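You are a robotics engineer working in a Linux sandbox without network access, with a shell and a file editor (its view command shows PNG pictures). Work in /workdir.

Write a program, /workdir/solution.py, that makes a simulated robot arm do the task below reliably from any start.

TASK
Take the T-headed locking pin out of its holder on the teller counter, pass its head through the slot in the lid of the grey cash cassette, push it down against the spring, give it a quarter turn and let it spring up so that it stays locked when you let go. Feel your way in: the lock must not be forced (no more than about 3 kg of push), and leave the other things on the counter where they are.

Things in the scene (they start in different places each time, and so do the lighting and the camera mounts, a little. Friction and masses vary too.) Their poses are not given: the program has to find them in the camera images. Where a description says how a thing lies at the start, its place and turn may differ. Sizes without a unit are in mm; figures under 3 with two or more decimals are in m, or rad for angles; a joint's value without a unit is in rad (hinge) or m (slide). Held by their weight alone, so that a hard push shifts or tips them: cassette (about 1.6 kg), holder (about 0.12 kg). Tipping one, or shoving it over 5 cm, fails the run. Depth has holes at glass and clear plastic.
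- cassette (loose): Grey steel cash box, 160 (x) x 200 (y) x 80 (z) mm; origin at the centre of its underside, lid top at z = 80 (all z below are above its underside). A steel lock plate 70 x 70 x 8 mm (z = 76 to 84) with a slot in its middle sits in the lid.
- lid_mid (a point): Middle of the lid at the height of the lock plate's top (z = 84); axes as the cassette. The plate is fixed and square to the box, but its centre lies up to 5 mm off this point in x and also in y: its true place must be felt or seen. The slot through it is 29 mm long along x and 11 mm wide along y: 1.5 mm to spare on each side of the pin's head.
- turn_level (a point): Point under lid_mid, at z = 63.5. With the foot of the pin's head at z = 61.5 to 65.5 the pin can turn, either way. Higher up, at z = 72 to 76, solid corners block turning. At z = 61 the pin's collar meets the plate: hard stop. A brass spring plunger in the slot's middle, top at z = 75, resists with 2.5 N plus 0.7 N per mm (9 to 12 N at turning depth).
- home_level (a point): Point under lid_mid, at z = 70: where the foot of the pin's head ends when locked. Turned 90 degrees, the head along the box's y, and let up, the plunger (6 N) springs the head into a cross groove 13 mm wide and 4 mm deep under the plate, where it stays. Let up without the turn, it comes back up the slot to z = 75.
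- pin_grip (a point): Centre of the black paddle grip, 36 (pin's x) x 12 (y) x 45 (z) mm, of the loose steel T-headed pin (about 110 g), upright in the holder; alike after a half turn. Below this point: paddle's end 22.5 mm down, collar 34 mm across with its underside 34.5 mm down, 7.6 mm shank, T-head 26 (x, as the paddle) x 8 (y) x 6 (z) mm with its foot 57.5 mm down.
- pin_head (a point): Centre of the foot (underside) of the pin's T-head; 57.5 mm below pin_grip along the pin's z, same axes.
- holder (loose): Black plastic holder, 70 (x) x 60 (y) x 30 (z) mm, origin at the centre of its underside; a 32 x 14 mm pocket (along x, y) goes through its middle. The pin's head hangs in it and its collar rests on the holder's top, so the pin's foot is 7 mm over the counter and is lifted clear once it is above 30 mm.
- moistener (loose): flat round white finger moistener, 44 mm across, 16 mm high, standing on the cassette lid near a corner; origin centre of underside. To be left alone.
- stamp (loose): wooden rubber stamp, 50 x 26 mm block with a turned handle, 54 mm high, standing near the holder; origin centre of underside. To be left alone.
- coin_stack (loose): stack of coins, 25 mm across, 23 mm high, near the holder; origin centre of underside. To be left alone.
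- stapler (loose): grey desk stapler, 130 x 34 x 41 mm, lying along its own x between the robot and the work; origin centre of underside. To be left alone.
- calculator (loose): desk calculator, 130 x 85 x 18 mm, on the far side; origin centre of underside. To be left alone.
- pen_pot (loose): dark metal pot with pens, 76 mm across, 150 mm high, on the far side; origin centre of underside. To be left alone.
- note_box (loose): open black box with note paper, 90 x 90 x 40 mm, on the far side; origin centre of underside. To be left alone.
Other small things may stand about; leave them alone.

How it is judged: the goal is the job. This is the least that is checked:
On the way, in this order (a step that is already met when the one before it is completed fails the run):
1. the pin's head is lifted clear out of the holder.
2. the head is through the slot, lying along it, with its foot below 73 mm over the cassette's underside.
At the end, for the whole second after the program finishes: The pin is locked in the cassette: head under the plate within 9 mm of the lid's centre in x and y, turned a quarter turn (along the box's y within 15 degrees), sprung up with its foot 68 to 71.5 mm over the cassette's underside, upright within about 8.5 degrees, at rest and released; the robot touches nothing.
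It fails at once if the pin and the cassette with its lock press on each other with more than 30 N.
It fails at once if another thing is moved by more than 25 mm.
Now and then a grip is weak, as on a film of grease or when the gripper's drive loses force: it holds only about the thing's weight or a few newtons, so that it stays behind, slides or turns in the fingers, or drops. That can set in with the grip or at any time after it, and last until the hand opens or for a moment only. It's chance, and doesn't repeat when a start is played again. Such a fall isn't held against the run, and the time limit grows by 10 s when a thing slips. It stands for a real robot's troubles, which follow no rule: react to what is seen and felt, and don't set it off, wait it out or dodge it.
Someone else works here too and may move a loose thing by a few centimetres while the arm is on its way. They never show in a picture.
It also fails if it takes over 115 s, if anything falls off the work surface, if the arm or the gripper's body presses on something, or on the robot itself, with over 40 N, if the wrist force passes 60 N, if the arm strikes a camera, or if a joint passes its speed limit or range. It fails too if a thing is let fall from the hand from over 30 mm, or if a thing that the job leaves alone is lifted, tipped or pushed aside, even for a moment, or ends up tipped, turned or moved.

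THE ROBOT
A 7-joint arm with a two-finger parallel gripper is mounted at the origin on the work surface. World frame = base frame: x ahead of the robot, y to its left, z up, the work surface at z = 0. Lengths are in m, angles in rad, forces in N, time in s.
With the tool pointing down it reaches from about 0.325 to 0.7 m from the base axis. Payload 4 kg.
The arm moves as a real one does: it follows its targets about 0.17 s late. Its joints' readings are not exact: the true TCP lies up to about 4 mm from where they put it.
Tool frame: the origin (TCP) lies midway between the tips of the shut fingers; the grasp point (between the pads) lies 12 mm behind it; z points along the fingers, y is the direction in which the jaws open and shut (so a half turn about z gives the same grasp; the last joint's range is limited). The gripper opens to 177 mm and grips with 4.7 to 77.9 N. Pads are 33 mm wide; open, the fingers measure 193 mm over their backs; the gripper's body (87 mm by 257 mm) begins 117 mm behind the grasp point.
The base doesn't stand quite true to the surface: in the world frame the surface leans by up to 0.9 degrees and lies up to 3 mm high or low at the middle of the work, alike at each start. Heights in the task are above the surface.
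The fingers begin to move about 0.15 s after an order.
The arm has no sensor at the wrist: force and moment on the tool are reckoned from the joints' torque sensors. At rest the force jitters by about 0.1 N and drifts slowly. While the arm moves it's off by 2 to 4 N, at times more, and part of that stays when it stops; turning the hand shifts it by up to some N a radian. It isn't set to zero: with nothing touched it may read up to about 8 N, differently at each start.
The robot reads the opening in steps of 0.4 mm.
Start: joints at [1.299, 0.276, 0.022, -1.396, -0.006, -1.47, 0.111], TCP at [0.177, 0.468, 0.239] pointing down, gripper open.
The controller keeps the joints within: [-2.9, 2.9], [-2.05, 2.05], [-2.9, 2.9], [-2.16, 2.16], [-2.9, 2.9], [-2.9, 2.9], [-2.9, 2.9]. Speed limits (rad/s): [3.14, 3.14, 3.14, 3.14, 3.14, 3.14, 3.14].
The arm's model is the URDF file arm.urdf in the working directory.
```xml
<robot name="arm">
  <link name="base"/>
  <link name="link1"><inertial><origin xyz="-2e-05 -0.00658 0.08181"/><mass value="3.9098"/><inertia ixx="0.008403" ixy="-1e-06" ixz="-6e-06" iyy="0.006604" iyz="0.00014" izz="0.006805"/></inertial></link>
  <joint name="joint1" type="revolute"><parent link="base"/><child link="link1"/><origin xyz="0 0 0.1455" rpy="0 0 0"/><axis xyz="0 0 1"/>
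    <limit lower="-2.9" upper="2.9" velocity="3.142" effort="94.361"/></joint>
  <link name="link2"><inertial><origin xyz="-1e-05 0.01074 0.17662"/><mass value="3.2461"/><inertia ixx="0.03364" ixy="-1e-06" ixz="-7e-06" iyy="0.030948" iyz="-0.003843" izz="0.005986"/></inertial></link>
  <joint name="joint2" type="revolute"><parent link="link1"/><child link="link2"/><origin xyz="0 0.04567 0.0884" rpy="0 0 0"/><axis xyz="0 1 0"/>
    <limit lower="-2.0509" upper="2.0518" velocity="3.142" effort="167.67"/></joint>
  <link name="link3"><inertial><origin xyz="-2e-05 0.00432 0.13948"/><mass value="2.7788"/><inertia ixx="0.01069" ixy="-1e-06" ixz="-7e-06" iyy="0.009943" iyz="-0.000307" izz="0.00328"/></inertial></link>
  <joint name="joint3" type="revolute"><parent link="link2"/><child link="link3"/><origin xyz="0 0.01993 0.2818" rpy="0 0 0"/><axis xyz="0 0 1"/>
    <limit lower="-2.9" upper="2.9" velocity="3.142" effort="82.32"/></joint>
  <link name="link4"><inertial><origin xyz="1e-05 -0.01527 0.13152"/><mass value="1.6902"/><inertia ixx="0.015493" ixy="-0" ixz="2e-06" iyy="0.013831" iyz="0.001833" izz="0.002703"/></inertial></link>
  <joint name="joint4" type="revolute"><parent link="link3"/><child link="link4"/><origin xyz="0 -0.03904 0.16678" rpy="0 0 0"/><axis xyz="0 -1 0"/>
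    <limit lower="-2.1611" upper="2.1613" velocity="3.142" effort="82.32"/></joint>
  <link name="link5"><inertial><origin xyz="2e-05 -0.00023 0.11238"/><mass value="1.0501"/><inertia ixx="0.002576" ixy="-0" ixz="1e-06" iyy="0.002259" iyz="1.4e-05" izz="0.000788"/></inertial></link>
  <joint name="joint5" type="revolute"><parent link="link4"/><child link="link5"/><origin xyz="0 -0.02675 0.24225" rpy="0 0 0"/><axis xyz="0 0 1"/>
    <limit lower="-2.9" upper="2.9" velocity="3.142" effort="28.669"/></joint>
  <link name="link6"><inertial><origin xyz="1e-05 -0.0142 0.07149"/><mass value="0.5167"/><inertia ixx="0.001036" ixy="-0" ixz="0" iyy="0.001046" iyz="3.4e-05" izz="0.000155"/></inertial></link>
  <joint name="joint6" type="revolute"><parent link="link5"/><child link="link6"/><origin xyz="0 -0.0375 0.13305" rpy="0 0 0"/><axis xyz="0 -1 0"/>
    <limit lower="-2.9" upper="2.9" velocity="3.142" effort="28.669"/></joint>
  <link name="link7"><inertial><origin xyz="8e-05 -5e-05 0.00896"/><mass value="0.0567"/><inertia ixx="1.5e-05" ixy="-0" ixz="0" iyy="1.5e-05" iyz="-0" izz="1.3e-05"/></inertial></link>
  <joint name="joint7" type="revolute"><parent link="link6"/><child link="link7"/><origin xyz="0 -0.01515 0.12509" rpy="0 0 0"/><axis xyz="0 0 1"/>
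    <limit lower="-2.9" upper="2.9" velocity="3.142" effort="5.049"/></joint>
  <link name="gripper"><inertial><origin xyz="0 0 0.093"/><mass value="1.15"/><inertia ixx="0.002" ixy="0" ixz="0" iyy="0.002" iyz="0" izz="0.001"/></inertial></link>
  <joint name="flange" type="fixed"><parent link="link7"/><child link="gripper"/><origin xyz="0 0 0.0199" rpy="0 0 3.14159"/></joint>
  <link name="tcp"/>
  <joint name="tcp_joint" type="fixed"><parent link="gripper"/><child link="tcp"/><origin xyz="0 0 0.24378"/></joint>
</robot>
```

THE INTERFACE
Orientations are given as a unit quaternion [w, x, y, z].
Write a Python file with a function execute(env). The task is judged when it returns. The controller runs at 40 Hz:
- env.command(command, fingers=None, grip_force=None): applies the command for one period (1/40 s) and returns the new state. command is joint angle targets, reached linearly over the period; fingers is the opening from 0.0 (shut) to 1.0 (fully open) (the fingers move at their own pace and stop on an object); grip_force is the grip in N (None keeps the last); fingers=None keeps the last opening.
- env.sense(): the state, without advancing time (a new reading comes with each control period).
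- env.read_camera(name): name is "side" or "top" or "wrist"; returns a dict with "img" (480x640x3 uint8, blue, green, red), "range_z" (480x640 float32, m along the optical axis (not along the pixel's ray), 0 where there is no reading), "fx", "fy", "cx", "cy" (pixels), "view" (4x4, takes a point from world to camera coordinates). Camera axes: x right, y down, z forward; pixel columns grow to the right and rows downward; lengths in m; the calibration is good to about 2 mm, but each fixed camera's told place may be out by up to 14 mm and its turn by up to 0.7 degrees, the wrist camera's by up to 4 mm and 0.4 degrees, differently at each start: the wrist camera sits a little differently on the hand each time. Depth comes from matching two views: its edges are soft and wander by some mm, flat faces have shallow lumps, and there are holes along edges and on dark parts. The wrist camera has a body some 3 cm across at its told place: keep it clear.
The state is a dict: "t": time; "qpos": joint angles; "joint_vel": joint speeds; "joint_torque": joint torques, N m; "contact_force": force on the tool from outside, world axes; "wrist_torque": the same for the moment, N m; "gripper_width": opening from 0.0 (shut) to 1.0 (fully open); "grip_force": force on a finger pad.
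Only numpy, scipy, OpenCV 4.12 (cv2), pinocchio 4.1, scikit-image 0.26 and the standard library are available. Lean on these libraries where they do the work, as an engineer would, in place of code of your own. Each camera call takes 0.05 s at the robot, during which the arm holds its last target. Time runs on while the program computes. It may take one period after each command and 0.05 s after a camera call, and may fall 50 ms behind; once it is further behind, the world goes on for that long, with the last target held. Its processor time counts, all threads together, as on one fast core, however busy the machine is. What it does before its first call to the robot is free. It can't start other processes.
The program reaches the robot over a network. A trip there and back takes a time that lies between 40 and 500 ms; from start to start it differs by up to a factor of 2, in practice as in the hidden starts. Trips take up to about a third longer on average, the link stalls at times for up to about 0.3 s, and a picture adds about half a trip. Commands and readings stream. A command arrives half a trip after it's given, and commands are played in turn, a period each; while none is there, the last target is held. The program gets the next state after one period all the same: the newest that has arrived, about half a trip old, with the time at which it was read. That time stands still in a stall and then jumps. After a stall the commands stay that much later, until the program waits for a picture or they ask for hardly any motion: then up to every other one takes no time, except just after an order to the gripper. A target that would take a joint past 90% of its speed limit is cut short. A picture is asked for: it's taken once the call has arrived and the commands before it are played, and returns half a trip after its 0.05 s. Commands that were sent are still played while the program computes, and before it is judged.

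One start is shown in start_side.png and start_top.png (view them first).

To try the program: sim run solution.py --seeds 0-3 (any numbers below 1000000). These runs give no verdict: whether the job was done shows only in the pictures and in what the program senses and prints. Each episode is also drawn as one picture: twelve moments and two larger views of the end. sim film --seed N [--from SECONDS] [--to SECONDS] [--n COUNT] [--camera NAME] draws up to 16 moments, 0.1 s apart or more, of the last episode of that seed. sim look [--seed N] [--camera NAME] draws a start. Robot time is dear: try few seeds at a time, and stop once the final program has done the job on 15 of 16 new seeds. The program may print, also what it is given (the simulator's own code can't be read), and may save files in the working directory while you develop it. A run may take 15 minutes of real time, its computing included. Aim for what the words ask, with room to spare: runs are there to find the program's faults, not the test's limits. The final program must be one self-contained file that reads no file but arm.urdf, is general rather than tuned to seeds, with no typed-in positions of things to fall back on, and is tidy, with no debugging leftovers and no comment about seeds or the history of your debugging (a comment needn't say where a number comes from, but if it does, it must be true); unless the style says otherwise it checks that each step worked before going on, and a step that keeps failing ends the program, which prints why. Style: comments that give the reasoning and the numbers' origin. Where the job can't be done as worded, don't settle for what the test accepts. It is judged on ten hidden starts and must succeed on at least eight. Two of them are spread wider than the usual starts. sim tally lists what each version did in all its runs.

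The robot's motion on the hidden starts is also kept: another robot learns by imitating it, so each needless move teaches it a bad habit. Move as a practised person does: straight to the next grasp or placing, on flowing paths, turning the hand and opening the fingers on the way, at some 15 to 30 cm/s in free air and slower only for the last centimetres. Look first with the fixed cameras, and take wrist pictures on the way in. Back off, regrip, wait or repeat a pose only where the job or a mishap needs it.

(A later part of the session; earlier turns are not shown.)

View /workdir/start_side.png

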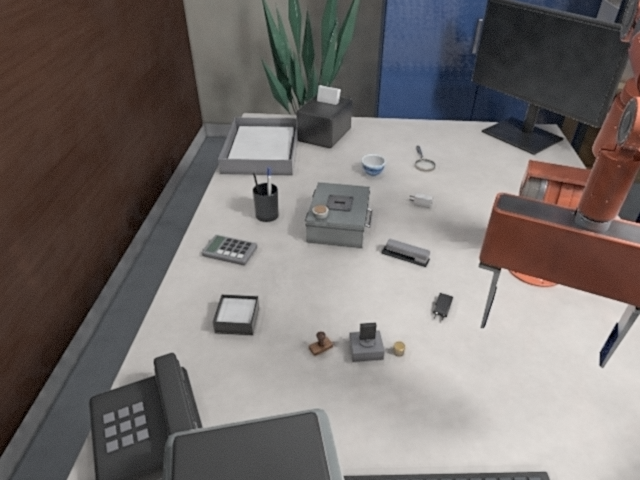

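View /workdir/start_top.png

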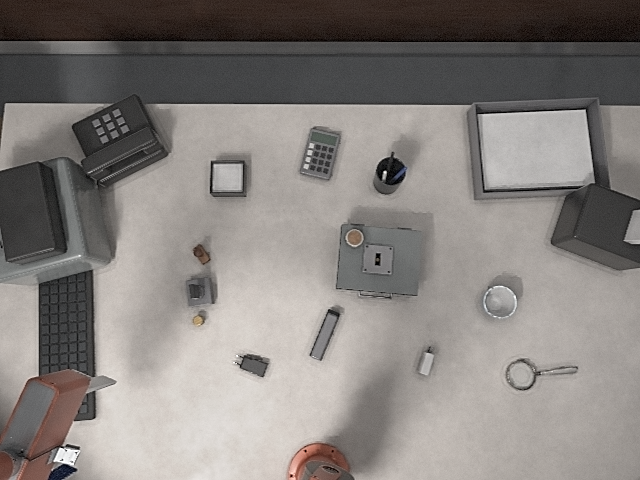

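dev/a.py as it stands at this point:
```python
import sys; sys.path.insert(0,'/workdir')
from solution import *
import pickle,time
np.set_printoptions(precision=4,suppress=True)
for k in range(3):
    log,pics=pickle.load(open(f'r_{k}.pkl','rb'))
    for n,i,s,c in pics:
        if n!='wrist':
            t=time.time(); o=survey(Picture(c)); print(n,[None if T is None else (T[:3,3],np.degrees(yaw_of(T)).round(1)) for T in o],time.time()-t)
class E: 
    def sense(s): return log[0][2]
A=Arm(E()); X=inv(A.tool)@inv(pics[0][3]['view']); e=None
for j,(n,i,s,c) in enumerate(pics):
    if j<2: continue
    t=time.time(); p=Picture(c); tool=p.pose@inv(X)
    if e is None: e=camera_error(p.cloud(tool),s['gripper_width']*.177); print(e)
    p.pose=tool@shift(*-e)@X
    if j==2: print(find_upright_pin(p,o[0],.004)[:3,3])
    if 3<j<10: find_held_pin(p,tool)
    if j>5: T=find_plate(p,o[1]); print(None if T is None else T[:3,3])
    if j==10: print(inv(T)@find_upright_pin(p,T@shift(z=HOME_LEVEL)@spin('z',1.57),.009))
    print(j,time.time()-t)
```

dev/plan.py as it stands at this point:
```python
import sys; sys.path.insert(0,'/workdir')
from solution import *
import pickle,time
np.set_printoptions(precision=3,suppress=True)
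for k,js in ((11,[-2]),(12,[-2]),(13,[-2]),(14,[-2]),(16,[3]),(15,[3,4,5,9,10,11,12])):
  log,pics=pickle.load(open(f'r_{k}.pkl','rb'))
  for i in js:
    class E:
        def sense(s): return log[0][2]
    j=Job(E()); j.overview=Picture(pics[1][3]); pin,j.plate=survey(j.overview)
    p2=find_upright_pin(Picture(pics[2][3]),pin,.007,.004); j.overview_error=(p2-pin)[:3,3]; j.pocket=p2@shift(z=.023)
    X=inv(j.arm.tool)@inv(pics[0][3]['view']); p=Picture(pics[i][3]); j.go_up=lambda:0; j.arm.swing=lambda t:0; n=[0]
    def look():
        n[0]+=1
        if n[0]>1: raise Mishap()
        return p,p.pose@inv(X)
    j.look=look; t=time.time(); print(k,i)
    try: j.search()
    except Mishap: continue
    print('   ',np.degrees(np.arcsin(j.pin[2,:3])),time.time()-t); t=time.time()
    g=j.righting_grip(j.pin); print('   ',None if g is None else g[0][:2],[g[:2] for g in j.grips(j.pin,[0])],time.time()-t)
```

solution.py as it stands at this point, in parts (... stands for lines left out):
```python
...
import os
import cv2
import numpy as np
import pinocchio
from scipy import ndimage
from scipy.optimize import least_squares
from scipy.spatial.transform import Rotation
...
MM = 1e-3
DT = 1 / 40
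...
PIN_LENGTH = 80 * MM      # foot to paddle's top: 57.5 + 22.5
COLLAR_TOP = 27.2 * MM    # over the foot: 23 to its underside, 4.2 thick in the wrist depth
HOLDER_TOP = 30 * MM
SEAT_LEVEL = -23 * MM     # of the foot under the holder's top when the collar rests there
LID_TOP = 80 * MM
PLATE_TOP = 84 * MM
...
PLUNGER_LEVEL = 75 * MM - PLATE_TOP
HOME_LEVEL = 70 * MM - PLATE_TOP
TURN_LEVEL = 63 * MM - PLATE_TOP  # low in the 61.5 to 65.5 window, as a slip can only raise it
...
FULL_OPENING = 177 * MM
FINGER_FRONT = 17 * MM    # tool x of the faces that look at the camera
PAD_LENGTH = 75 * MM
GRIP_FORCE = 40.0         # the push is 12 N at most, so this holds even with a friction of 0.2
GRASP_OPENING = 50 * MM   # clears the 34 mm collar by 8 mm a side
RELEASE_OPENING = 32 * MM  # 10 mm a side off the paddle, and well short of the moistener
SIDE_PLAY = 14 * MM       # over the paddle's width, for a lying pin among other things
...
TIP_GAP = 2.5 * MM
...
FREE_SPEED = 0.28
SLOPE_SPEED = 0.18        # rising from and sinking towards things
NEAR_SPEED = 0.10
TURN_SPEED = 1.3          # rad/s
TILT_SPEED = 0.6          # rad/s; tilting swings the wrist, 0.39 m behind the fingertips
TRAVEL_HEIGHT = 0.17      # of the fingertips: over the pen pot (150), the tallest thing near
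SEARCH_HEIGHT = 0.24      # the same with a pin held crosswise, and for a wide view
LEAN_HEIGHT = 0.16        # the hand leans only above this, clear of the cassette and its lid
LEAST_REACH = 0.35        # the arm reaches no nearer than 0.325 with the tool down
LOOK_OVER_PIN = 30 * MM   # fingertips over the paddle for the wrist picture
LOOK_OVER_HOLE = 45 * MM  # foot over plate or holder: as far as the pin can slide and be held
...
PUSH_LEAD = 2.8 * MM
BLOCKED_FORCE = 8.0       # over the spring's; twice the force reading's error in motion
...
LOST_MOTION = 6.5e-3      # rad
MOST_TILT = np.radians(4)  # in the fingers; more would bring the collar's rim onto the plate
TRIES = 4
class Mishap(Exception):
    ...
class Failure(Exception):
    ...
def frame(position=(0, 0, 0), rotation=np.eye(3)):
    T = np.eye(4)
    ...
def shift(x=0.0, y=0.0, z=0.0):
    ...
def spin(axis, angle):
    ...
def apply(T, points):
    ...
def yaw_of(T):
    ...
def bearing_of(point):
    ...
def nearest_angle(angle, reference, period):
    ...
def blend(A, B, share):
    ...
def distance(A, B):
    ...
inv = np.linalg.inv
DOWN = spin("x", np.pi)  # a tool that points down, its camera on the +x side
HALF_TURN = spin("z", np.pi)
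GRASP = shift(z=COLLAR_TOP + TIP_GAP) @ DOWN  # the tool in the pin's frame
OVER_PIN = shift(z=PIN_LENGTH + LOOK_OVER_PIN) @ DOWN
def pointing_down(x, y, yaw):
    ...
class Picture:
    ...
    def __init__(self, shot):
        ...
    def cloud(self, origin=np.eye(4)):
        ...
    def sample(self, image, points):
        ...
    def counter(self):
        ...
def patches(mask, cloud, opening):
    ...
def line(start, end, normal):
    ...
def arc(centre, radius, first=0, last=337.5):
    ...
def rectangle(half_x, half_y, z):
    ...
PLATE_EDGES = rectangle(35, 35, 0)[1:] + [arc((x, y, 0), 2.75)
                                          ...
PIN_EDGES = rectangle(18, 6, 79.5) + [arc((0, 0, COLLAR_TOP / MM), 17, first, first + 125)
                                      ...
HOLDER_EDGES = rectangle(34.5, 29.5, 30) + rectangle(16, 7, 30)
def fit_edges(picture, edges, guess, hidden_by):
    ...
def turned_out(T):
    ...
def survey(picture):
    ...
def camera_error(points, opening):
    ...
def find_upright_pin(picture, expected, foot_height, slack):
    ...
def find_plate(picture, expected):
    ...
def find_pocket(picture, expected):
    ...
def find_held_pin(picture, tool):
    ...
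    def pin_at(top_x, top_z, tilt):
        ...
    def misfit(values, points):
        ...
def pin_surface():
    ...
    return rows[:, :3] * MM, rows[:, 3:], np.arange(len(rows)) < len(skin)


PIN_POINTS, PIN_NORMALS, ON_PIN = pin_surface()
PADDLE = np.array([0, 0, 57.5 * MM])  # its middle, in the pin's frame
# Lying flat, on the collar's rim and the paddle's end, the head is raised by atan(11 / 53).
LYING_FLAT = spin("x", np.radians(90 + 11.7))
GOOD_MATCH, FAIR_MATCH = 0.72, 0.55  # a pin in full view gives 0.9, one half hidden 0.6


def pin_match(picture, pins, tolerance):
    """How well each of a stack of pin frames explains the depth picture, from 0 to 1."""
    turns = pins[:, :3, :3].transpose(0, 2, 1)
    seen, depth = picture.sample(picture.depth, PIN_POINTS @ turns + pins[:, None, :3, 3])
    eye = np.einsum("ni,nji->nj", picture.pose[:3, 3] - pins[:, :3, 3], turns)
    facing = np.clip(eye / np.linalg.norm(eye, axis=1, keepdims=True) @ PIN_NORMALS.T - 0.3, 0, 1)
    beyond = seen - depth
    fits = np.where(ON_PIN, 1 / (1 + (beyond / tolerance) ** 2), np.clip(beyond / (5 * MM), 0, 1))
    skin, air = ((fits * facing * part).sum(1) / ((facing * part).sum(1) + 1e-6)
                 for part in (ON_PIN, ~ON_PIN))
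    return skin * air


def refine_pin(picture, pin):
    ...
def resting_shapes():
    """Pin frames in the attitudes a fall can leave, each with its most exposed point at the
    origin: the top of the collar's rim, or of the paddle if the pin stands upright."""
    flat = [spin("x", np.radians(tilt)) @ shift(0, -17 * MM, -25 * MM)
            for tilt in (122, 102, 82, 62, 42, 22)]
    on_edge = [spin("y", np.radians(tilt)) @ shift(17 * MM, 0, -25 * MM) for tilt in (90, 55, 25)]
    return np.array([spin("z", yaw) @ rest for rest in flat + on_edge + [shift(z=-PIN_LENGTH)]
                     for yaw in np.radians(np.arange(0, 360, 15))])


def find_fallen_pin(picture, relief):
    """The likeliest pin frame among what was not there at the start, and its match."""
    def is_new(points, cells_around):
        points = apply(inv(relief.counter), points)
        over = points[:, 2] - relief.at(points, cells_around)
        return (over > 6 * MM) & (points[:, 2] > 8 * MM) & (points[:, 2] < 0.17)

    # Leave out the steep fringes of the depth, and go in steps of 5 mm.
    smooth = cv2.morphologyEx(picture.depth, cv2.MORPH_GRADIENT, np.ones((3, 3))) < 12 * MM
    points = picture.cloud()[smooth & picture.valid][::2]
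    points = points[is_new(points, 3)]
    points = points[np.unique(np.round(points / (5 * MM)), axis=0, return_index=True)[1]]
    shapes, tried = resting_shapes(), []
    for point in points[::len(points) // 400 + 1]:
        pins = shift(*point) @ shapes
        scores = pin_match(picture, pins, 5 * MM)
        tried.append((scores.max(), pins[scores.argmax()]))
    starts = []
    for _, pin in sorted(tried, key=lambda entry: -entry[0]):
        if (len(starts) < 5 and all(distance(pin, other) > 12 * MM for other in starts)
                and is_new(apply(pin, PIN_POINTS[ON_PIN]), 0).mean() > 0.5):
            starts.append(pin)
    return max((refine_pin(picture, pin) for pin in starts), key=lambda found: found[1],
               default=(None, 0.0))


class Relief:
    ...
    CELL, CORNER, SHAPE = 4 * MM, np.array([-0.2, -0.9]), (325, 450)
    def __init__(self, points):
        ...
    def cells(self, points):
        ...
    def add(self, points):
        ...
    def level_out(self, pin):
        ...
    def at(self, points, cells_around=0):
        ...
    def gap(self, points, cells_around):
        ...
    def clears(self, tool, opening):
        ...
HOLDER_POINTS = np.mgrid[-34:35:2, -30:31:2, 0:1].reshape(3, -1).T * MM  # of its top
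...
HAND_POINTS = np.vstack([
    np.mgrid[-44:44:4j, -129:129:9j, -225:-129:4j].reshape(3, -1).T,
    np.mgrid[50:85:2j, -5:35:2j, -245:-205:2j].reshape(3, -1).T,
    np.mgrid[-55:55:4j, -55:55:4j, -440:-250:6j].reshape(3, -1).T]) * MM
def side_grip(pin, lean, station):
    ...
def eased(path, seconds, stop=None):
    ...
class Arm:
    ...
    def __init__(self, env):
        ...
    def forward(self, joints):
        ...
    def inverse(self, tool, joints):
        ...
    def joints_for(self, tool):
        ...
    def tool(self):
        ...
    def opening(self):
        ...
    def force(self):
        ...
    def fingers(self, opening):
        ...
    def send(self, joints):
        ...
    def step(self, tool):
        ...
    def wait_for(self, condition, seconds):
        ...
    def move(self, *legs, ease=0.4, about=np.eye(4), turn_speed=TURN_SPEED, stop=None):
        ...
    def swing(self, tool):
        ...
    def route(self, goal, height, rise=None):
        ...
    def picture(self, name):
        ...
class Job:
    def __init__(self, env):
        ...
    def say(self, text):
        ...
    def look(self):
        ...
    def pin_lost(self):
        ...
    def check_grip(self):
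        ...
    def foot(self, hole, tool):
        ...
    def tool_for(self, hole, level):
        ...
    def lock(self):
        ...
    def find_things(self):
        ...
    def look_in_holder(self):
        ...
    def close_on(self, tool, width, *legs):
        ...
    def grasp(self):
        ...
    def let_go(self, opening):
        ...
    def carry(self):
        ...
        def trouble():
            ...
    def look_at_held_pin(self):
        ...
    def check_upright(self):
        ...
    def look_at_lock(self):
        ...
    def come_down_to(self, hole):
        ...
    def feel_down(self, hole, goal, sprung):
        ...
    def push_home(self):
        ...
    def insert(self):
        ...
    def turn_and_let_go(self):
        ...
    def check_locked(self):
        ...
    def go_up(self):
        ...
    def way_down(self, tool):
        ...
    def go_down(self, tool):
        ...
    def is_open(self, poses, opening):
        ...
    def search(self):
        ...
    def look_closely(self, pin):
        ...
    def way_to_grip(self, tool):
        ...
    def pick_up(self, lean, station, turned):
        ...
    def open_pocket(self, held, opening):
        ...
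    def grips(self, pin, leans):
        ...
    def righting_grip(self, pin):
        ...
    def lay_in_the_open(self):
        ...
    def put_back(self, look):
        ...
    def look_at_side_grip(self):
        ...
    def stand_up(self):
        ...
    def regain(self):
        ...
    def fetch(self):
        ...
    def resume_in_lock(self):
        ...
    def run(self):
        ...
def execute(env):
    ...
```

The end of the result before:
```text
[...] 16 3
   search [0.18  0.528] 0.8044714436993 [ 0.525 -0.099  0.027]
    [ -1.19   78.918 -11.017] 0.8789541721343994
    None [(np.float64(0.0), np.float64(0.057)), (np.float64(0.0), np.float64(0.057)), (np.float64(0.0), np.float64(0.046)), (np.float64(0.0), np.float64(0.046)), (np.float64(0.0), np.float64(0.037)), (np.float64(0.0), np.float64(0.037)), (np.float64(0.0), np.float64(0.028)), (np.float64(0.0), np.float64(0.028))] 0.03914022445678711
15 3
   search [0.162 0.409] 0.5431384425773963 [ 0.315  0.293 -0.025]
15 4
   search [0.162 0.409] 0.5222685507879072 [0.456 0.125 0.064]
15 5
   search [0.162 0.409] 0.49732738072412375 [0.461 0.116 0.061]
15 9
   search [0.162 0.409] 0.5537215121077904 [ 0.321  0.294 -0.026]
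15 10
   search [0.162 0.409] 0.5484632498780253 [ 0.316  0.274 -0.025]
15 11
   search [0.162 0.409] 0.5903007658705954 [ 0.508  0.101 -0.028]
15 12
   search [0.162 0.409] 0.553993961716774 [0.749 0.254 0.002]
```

```bash
cd /workdir/dev; cat > a.py <<'E'
import sys; sys.path.insert(0,'/workdir')
from solution import *
import pickle
np.set_printoptions(precision=3,suppress=True)
log,pics=pickle.load(open(f'r_15.pkl','rb')); R=[]
for i in (3,5,11):
    c=pics[i][3];p=Picture(c); W=p.cloud(); d=np.linalg.norm(W-[.5,.11,.05],axis=-1); m=np.array(np.unravel_index(d.argmin(),d.shape))[::-1]
    h=cv2.applyColorMap(np.clip(W[...,2]/.1*255,0,255).astype('u1'),cv2.COLORMAP_TURBO);h[~p.valid]=0
    R.append(np.vstack([cv2.resize(cv2.getRectSubPix(a,(131,131),tuple(map(float,m))),None,fx=4,fy=4) for a in(cv2.convertScaleAbs(c['img'],alpha=2),h)]))
    for yaw in (-27,153):
      for t in (25,-25):
        T=shift(.49,.115,.035)@spin('z',np.radians(yaw))@spin('x',np.radians(t))@shift(z=-.04)
        T,s=refine_pin(p,T);T,s=refine_pin(p,T); print(i,yaw,t,round(s,2),T[:3,3],np.degrees(np.arcsin(T[2,:3])))
cv2.imwrite('m.png',np.hstack(R))
E
python3 a.py
```

View /workdir/dev/m.png

```text
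3 -27 25 0.44 [0.483 0.114 0.   ] [  0.378 -11.951  78.043]
3 -27 -25 0.44 [0.483 0.114 0.   ] [  0.489 -11.746  78.244]
3 153 25 0.44 [0.483 0.114 0.   ] [-0.552 11.553 78.433]
3 153 -25 0.44 [0.483 0.114 0.   ] [-0.523 11.826 78.162]
5 -27 25 0.4 [0.49  0.127 0.001] [-0.301  3.161 86.825]
5 -27 -25 0.44 [0.486 0.13  0.001] [-2.133  4.188 85.298]
5 153 25 0.45 [0.485 0.13  0.001] [ 2.63  -4.133 85.098]
5 153 -25 0.43 [0.483 0.129 0.002] [ 3.097 -4.456 84.57 ]
11 -27 25 0.43 [0.485 0.114 0.   ] [ 2.247 -9.624 80.112]
11 -27 -25 0.44 [0.484 0.114 0.   ] [  0.674 -10.279  79.698]
11 153 25 0.44 [0.483 0.114 0.   ] [-0.432 10.534 79.457]
11 153 -25 0.44 [0.484 0.114 0.   ] [-0.467 10.409 79.58 ]
```

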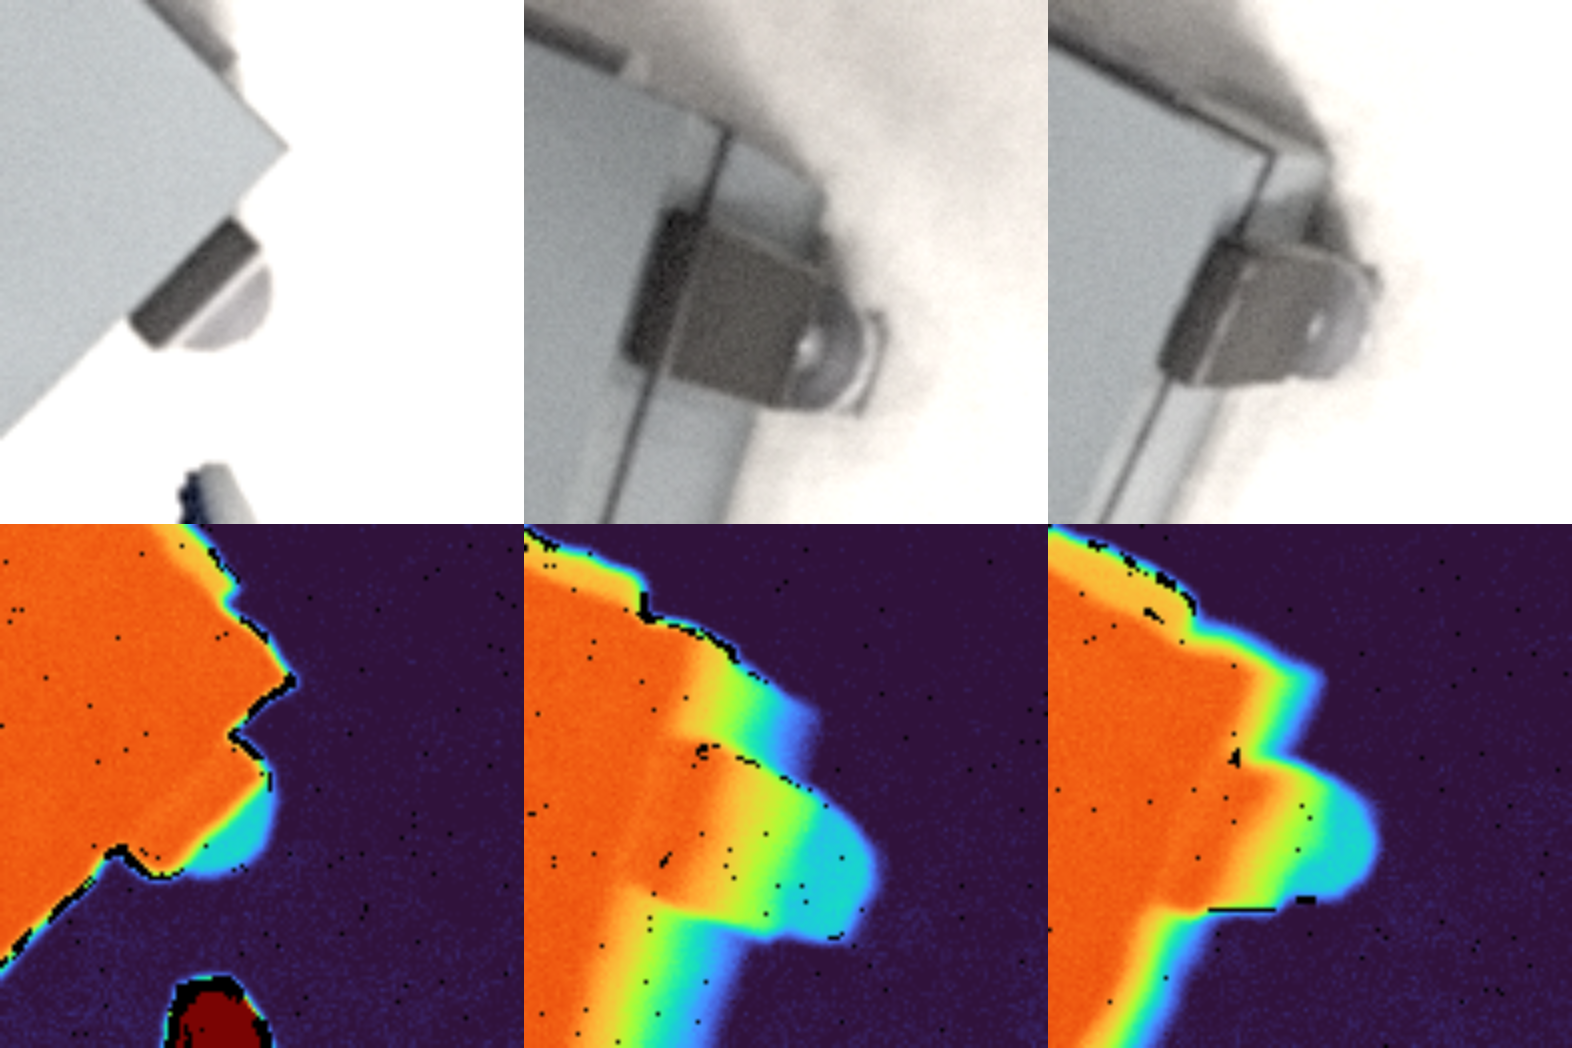

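```bash
cd /workdir; python3 - <<'E'
s=open('solution.py').read()
s=s.replace('''def pin_match(picture, pins, tolerance):
    """How well each of a stack of pin frames explains the depth picture, from 0 to 1."""
    turns = pins[:, :3, :3].transpose(0, 2, 1)
    seen, depth = picture.sample(picture.depth, PIN_POINTS @ turns + pins[:, None, :3, 3])
''','''def pin_match(picture, pins, tolerance):
    """How well each of a stack of pin frames explains the depth picture, from 0 to 1."""
    turns = pins[:, :3, :3].transpose(0, 2, 1)
    points = PIN_POINTS @ turns + pins[:, None, :3, 3]
    seen, depth = picture.sample(picture.depth, points)
''')
open('solution.py','w').write(s)
E
cd dev; cat > a.py <<'E'
import sys; sys.path.insert(0,'/workdir')
from solution import *
import pickle
np.set_printoptions(precision=2,suppress=True,linewidth=150)
log,pics=pickle.load(open(f'r_15.pkl','rb')); R=[]
for i in (3,11):
    p=Picture(pics[i][3]);T=shift(.49,.115,.035)@spin('z',np.radians(-27))@spin('x',np.radians(-15))@shift(z=-.04)
    T,s=refine_pin(p,T);T,s=refine_pin(p,T)
    seen,d=p.sample(p.depth,apply(T,PIN_POINTS)); eye=apply(inv(T),p.pose[:3,3]); f=np.clip(PIN_NORMALS@eye/np.linalg.norm(eye)-.3,0,1)
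    for k in np.where(f>0)[0]: print(i,ON_PIN[k],PIN_POINTS[k]*1000,round(f[k],2),round((seen[k]-d[k])*1000,1))
E
python3 a.py | head -110
```

```text
3 True [-15.   3.  80.] 0.7 -0.8
3 True [-5.  3. 80.] 0.7 -0.3
3 True [ 5.  3. 80.] 0.7 0.3
3 True [15.  3. 80.] 0.7 0.2
3 True [-15.  -3.  80.] 0.7 0.4
3 True [-5. -3. 80.] 0.7 -0.4
3 True [ 5. -3. 80.] 0.7 0.1
3 True [15. -3. 80.] 0.7 -0.4
3 True [ 8.23 11.33 27.2 ] 0.7 -56.0
3 True [ 4.33 13.31 27.2 ] 0.7 -56.4
3 True [ 0.  14.  27.2] 0.7 -56.0
3 True [-4.33 13.31 27.2 ] 0.7 -55.8
3 True [-8.23 11.33 27.2 ] 0.7 -56.4
3 True [ -8.23 -11.33  27.2 ] 0.7 0.6
3 True [ -4.33 -13.31  27.2 ] 0.7 0.0
3 True [ -0.  -14.   27.2] 0.7 0.5
3 True [  4.33 -13.31  27.2 ] 0.7 0.1
3 True [  8.23 -11.33  27.2 ] 0.7 -0.3
3 False [-12.  10.  80.] 0.7 -4.4
3 False [ 0. 10. 80.] 0.7 -3.8
3 False [12. 10. 80.] 0.7 -3.6
3 False [22.  0. 80.] 0.7 76.3
3 False [-12. -10.  80.] 0.7 30.3
3 False [  0. -10.  80.] 0.7 34.2
3 False [ 12. -10.  80.] 0.7 34.2
3 False [-22.   0.  80.] 0.7 78.6
11 True [-15.   3.  80.] 0.64 0.4
11 True [-5.  3. 80.] 0.64 0.3
11 True [ 5.  3. 80.] 0.64 1.1
11 True [15.  3. 80.] 0.64 0.5
11 True [-15.  -3.  80.] 0.64 0.2
11 True [-5. -3. 80.] 0.64 0.2
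11 True [ 5. -3. 80.] 0.64 4.5
11 True [15. -3. 80.] 0.64 6.0
11 True [ 8.23 11.33 27.2 ] 0.64 -37.4
11 True [ 4.33 13.31 27.2 ] 0.64 -47.0
11 True [ 0.  14.  27.2] 0.64 -51.9
11 True [-4.33 13.31 27.2 ] 0.64 -50.3
11 True [-8.23 11.33 27.2 ] 0.64 -48.8
11 True [ -8.23 -11.33  27.2 ] 0.64 -0.3
11 True [ -4.33 -13.31  27.2 ] 0.64 0.3
11 True [ -0.  -14.   27.2] 0.64 0.2
11 True [  4.33 -13.31  27.2 ] 0.64 -0.5
11 True [  9.99 -13.75  25.  ] 0.04 -1.9
11 True [  8.23 -11.33  27.2 ] 0.64 0.1
11 True [13.75 -9.99 25.  ] 0.05 3.5
11 True [16.17 -5.25 25.  ] 0.03 7.6
11 False [-12.  10.  80.] 0.64 -1.1
11 False [ 0. 10. 80.] 0.64 1.8
11 False [12. 10. 80.] 0.64 2.0
11 False [22.  0. 80.] 0.64 11.1
11 False [-12. -10.  80.] 0.64 31.3
11 False [  0. -10.  80.] 0.64 16.2
11 False [ 12. -10.  80.] 0.64 22.6
11 False [-22.   0.  80.] 0.64 11.5
11 False [  9.99 -13.75  18.  ] 0.04 1.7
11 False [13.75 -9.99 18.  ] 0.05 9.6
11 False [16.17 -5.25 18.  ] 0.03 13.5
```

```bash
cd /workdir; python3 - <<'E'
s=open('solution.py').read()
s=s.replace('''    points = PIN_POINTS @ turns + pins[:, None, :3, 3]
    seen, depth = picture.sample(picture.depth, points)
''','''    seen, depth = picture.sample(picture.depth, PIN_POINTS @ turns + pins[:, None, :3, 3])
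''')
s=s.replace('''    skin, air = ((fits * facing * part).sum(1) / ((facing * part).sum(1) + 1e-6)
                 for part in (ON_PIN, ~ON_PIN))
    return skin * air
''','''    # A point far behind something may just be hidden, and the pin may rest against a wall.
    weights = facing * np.where(beyond < -20 * MM, 0.3, 1)
    skin, air = ((fits * weights * part).sum(1) / ((weights * part).sum(1) + 1e-6)
                 for part in (ON_PIN, ~ON_PIN))
    return skin * np.sqrt(air)
''')
s=s.replace('''    starts = []
    for _, pin in sorted(tried, key=lambda entry: -entry[0]):
        if (len(starts) < 5 and all(distance(pin, other) > 12 * MM for other in starts)
                and is_new(apply(pin, PIN_POINTS[ON_PIN]), 0).mean() > 0.5):
            starts.append(pin)
    return max((refine_pin(picture, pin) for pin in starts), key=lambda found: found[1],
               default=(None, 0.0))
''','''    starts = []
    for _, pin in sorted(tried, key=lambda entry: -entry[0]):
        if (len(starts) < 6 and is_possible(pin, 8 * MM)
                and all(distance(pin, other) > 12 * MM for other in starts)):
            starts.append(pin)
    found = (refine_pin(picture, pin) for pin in starts)
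    return max((entry for entry in found if is_possible(entry[0], 3 * MM)),
               key=lambda entry: entry[1], default=(None, 0.0))
''')
s=s.replace('''    # Leave out the steep fringes''','''    def is_possible(pin, slack):
        points = apply(pin, PIN_POINTS[ON_PIN])
        return (apply(inv(relief.counter), points)[:, 2].min() > -slack
                and is_new(points, 0).mean() > 0.4)

    # Leave out the steep fringes''')
s=s.replace('''    flat = [spin("x", np.radians(tilt)) @ shift(0, -17 * MM, -25 * MM)
            for tilt in (122, 102, 82, 62, 42, 22)]''','''    flat = [spin("x", np.radians(tilt)) @ shift(0, -17 * MM, -25 * MM)
            for tilt in (122, 102, 82, 62, 45, 28, 12)]''')
s=s.replace("GOOD_MATCH, FAIR_MATCH = 0.72, 0.55","GOOD_MATCH, FAIR_MATCH = 0.78, 0.62")
open('solution.py','w').write(s)
s=open('dev/plan.py').read()
s=s.replace("    try: j.search()","    import solution; rp=solution.refine_pin\n    def R(p,q):\n        o=rp(p,q); print('        ',round(o[1],2),o[0][:3,3],np.degrees(np.arcsin(o[0][2,:3]))); return o\n    solution.refine_pin=R\n    try: j.search()").replace("except Mishap: continue","except Mishap: continue\n    finally: solution.refine_pin=rp").replace("[g[:2] for g in j.grips(j.pin,[0])]","len(list(j.grips(j.pin,[0])))")
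open('dev/plan.py','w').write(s)
E
cd dev; OMP_NUM_THREADS=1 python3 plan.py
```

```text
11 -2
         0.81 [0.561 0.076 0.025] [ -1.611  78.374 -11.511]
         0.55 [ 0.574  0.028 -0.006] [ 1.364  9.151 80.746]
         0.38 [0.55  0.094 0.013] [ 0.677 87.564  2.34 ]
         0.55 [ 0.574  0.023 -0.007] [-5.675 -3.792 83.168]
         0.47 [0.57  0.025 0.02 ] [-68.046  21.827  -2.242]
         0.39 [0.579 0.027 0.019] [ -7.947  72.777 -15.179]
   search [0.163 0.527] 0.8075908033451507 [0.561 0.076 0.025]
    [ -1.611  78.374 -11.511] 1.5945851802825928
    None 6 0.03749370574951172
12 -2
         0.94 [ 0.464 -0.335  0.111] [  3.582  70.62  -19.02 ]
         0.94 [ 0.464 -0.335  0.111] [  3.629  70.678 -18.951]
         0.52 [ 0.494 -0.393  0.082] [-80.927   8.395   3.417]
         0.48 [ 0.456 -0.311  0.087] [-0.483 84.188  5.792]
         0.38 [ 0.471 -0.418  0.096] [-69.584   1.216 -20.376]
         0.52 [ 0.417 -0.375  0.083] [-81.433   8.064   2.874]
   search [0.18  0.528] 0.9351503437881931 [ 0.464 -0.335  0.111]
    [  3.582  70.62  -19.02 ] 1.4611945152282715
    None 4 0.025274991989135742
13 -2
         0.9 [0.645 0.135 0.019] [ -0.228  79.594 -10.404]
         0.9 [0.645 0.135 0.019] [ -0.027  79.618 -10.382]
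         0.56 [ 0.62   0.179 -0.011] [ 0.725 11.61  78.366]
         0.48 [0.655 0.118 0.005] [ 3.306 84.533  4.349]
         0.41 [0.606 0.175 0.015] [-10.113  70.577 -16.404]
         0.55 [ 0.623  0.175 -0.01 ] [ 4.138 10.235 78.943]
   search [0.173 0.408] 0.9005037835881381 [0.645 0.135 0.019]
    [ -0.228  79.594 -10.404] 1.210815668106079
    None 6 0.038008689880371094
14 -2
         0.88 [0.391 0.083 0.022] [ -0.936  79.145 -10.814]
         0.55 [0.671 0.189 0.02 ] [-1.953 87.355  1.783]
         0.55 [0.67  0.19  0.019] [-7.764 81.493  3.455]
         0.54 [ 0.392  0.035 -0.009] [-1.594 11.838 78.052]
         0.56 [0.647 0.24  0.021] [10.716 79.24   0.969]
         0.43 [0.651 0.205 0.02 ] [ 0.854 87.387  2.47 ]
   search [0.162 0.409] 0.8759858951046205 [0.391 0.083 0.022]
    [ -0.936  79.145 -10.814] 1.442720890045166
    (np.float64(0.7330382858376184), np.float64(0.057)) 8 0.06131172180175781
16 3
         0.8 [ 0.525 -0.099  0.027] [ -1.335  78.988 -10.929]
         0.55 [ 0.504 -0.143 -0.003] [ 5.513 10.111 78.456]
         0.55 [ 0.502 -0.141 -0.003] [-3.876 11.359 77.981]
         0.46 [ 0.536 -0.082  0.013] [-4.84  84.061  3.433]
   search [0.18  0.528] 0.802612046497545 [ 0.525 -0.099  0.027]
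    [ -1.335  78.988 -10.929] 1.116880178451538
    None 8 0.042159080505371094
15 3
         0.59 [0.455 0.13  0.062] [-76.599  13.384   0.661]
         0.58 [0.488 0.097 0.063] [-72.818  17.179   0.273]
         0.61 [0.461 0.116 0.063] [-74.901  15.099   0.055]
         0.56 [0.472 0.105 0.064] [-73.934  16.062  -0.382]
         0.56 [0.511 0.099 0.062] [-80.061  -9.861   1.228]
         0.68 [0.483 0.114 0.   ] [-0.478 11.607 78.383]
   search [0.162 0.409] 0.6818412263296416 [0.483 0.114 0.   ]
15 4
         0.7 [0.482 0.114 0.   ] [ 0.854 11.837 78.131]
         0.58 [0.491 0.098 0.063] [-72.114 -17.884   0.249]
         0.59 [0.46  0.126 0.062] [-81.207   8.793   0.007]
         0.55 [0.488 0.099 0.062] [-60.205 -29.657   2.611]
         0.62 [0.456 0.125 0.063] [-81.845   8.097  -0.967]
         0.59 [0.493 0.1   0.063] [-61.188 -28.737   1.91 ]
   search [0.162 0.409] 0.6989666698394768 [0.482 0.114 0.   ]
15 5
         0.62 [0.459 0.12  0.062] [-67.827  22.138   1.181]
         0.58 [ 0.488  0.128 -0.   ] [-1.128  1.639 88.01 ]
         0.61 [0.473 0.1   0.061] [-73.046  16.896   1.356]
         0.62 [0.498 0.098 0.062] [-79.64  -10.323   0.864]
         0.6 [0.491 0.096 0.062] [-68.727 -21.23    1.292]
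         0.62 [0.465 0.109 0.063] [-72.459  17.541   0.014]
   search [0.162 0.409] 0.6245301175123098 [0.459 0.12  0.062]
15 9
         0.69 [0.482 0.114 0.001] [ 0.553 12.292 77.695]
         0.6 [0.489 0.098 0.062] [-71.344 -18.583   1.594]
         0.63 [0.462 0.116 0.063] [-74.338 -15.656   0.416]
         0.57 [0.457 0.131 0.065] [-84.592   4.854  -2.378]
         0.57 [0.509 0.099 0.062] [-72.741 -17.2     1.389]
         0.55 [0.476 0.104 0.062] [-71.236 -18.644   2.044]
   search [0.162 0.409] 0.6923118385673189 [0.482 0.114 0.001]
15 10
         0.54 [0.652 0.238 0.021] [-0.559 87.859  2.066]
         0.5 [0.466 0.114 0.064] [-77.128 -12.815  -1.19 ]
         0.44 [0.511 0.097 0.064] [-79.165  10.75   -1.336]
         0.54 [0.755 0.236 0.002] [-8.145 -0.859 81.809]
         0.48 [0.473 0.112 0.064] [-76.039 -13.842  -1.784]
         0.51 [0.453 0.124 0.062] [-80.691  -9.308  -0.129]
   search [0.162 0.409] 0.5425789313454109 [0.755 0.236 0.002]
15 11
         0.68 [ 0.484  0.117 -0.   ] [-0.246  8.917 81.08 ]
         0.63 [0.466 0.116 0.062] [-63.044  26.936   0.961]
         0.59 [0.494 0.097 0.063] [-71.344  18.641   0.716]
         0.59 [0.469 0.112 0.063] [-65.159  24.841   0.102]
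         0.56 [0.451 0.137 0.063] [-68.904  21.094  -0.31 ]
         0.58 [0.517 0.097 0.06 ] [-71.066 -18.7     2.864]
   search [0.162 0.409] 0.6770917399978207 [ 0.484  0.117 -0.   ]
15 12
         0.55 [0.749 0.254 0.001] [ 0.704 -0.241 89.256]
         0.46 [0.576 0.29  0.095] [ -9.463  70.147 -17.287]
         0.5 [0.601 0.261 0.071] [-4.579 64.708 24.816]
   search [0.162 0.409] 0.5505862046803028 [0.749 0.254 0.001]
```

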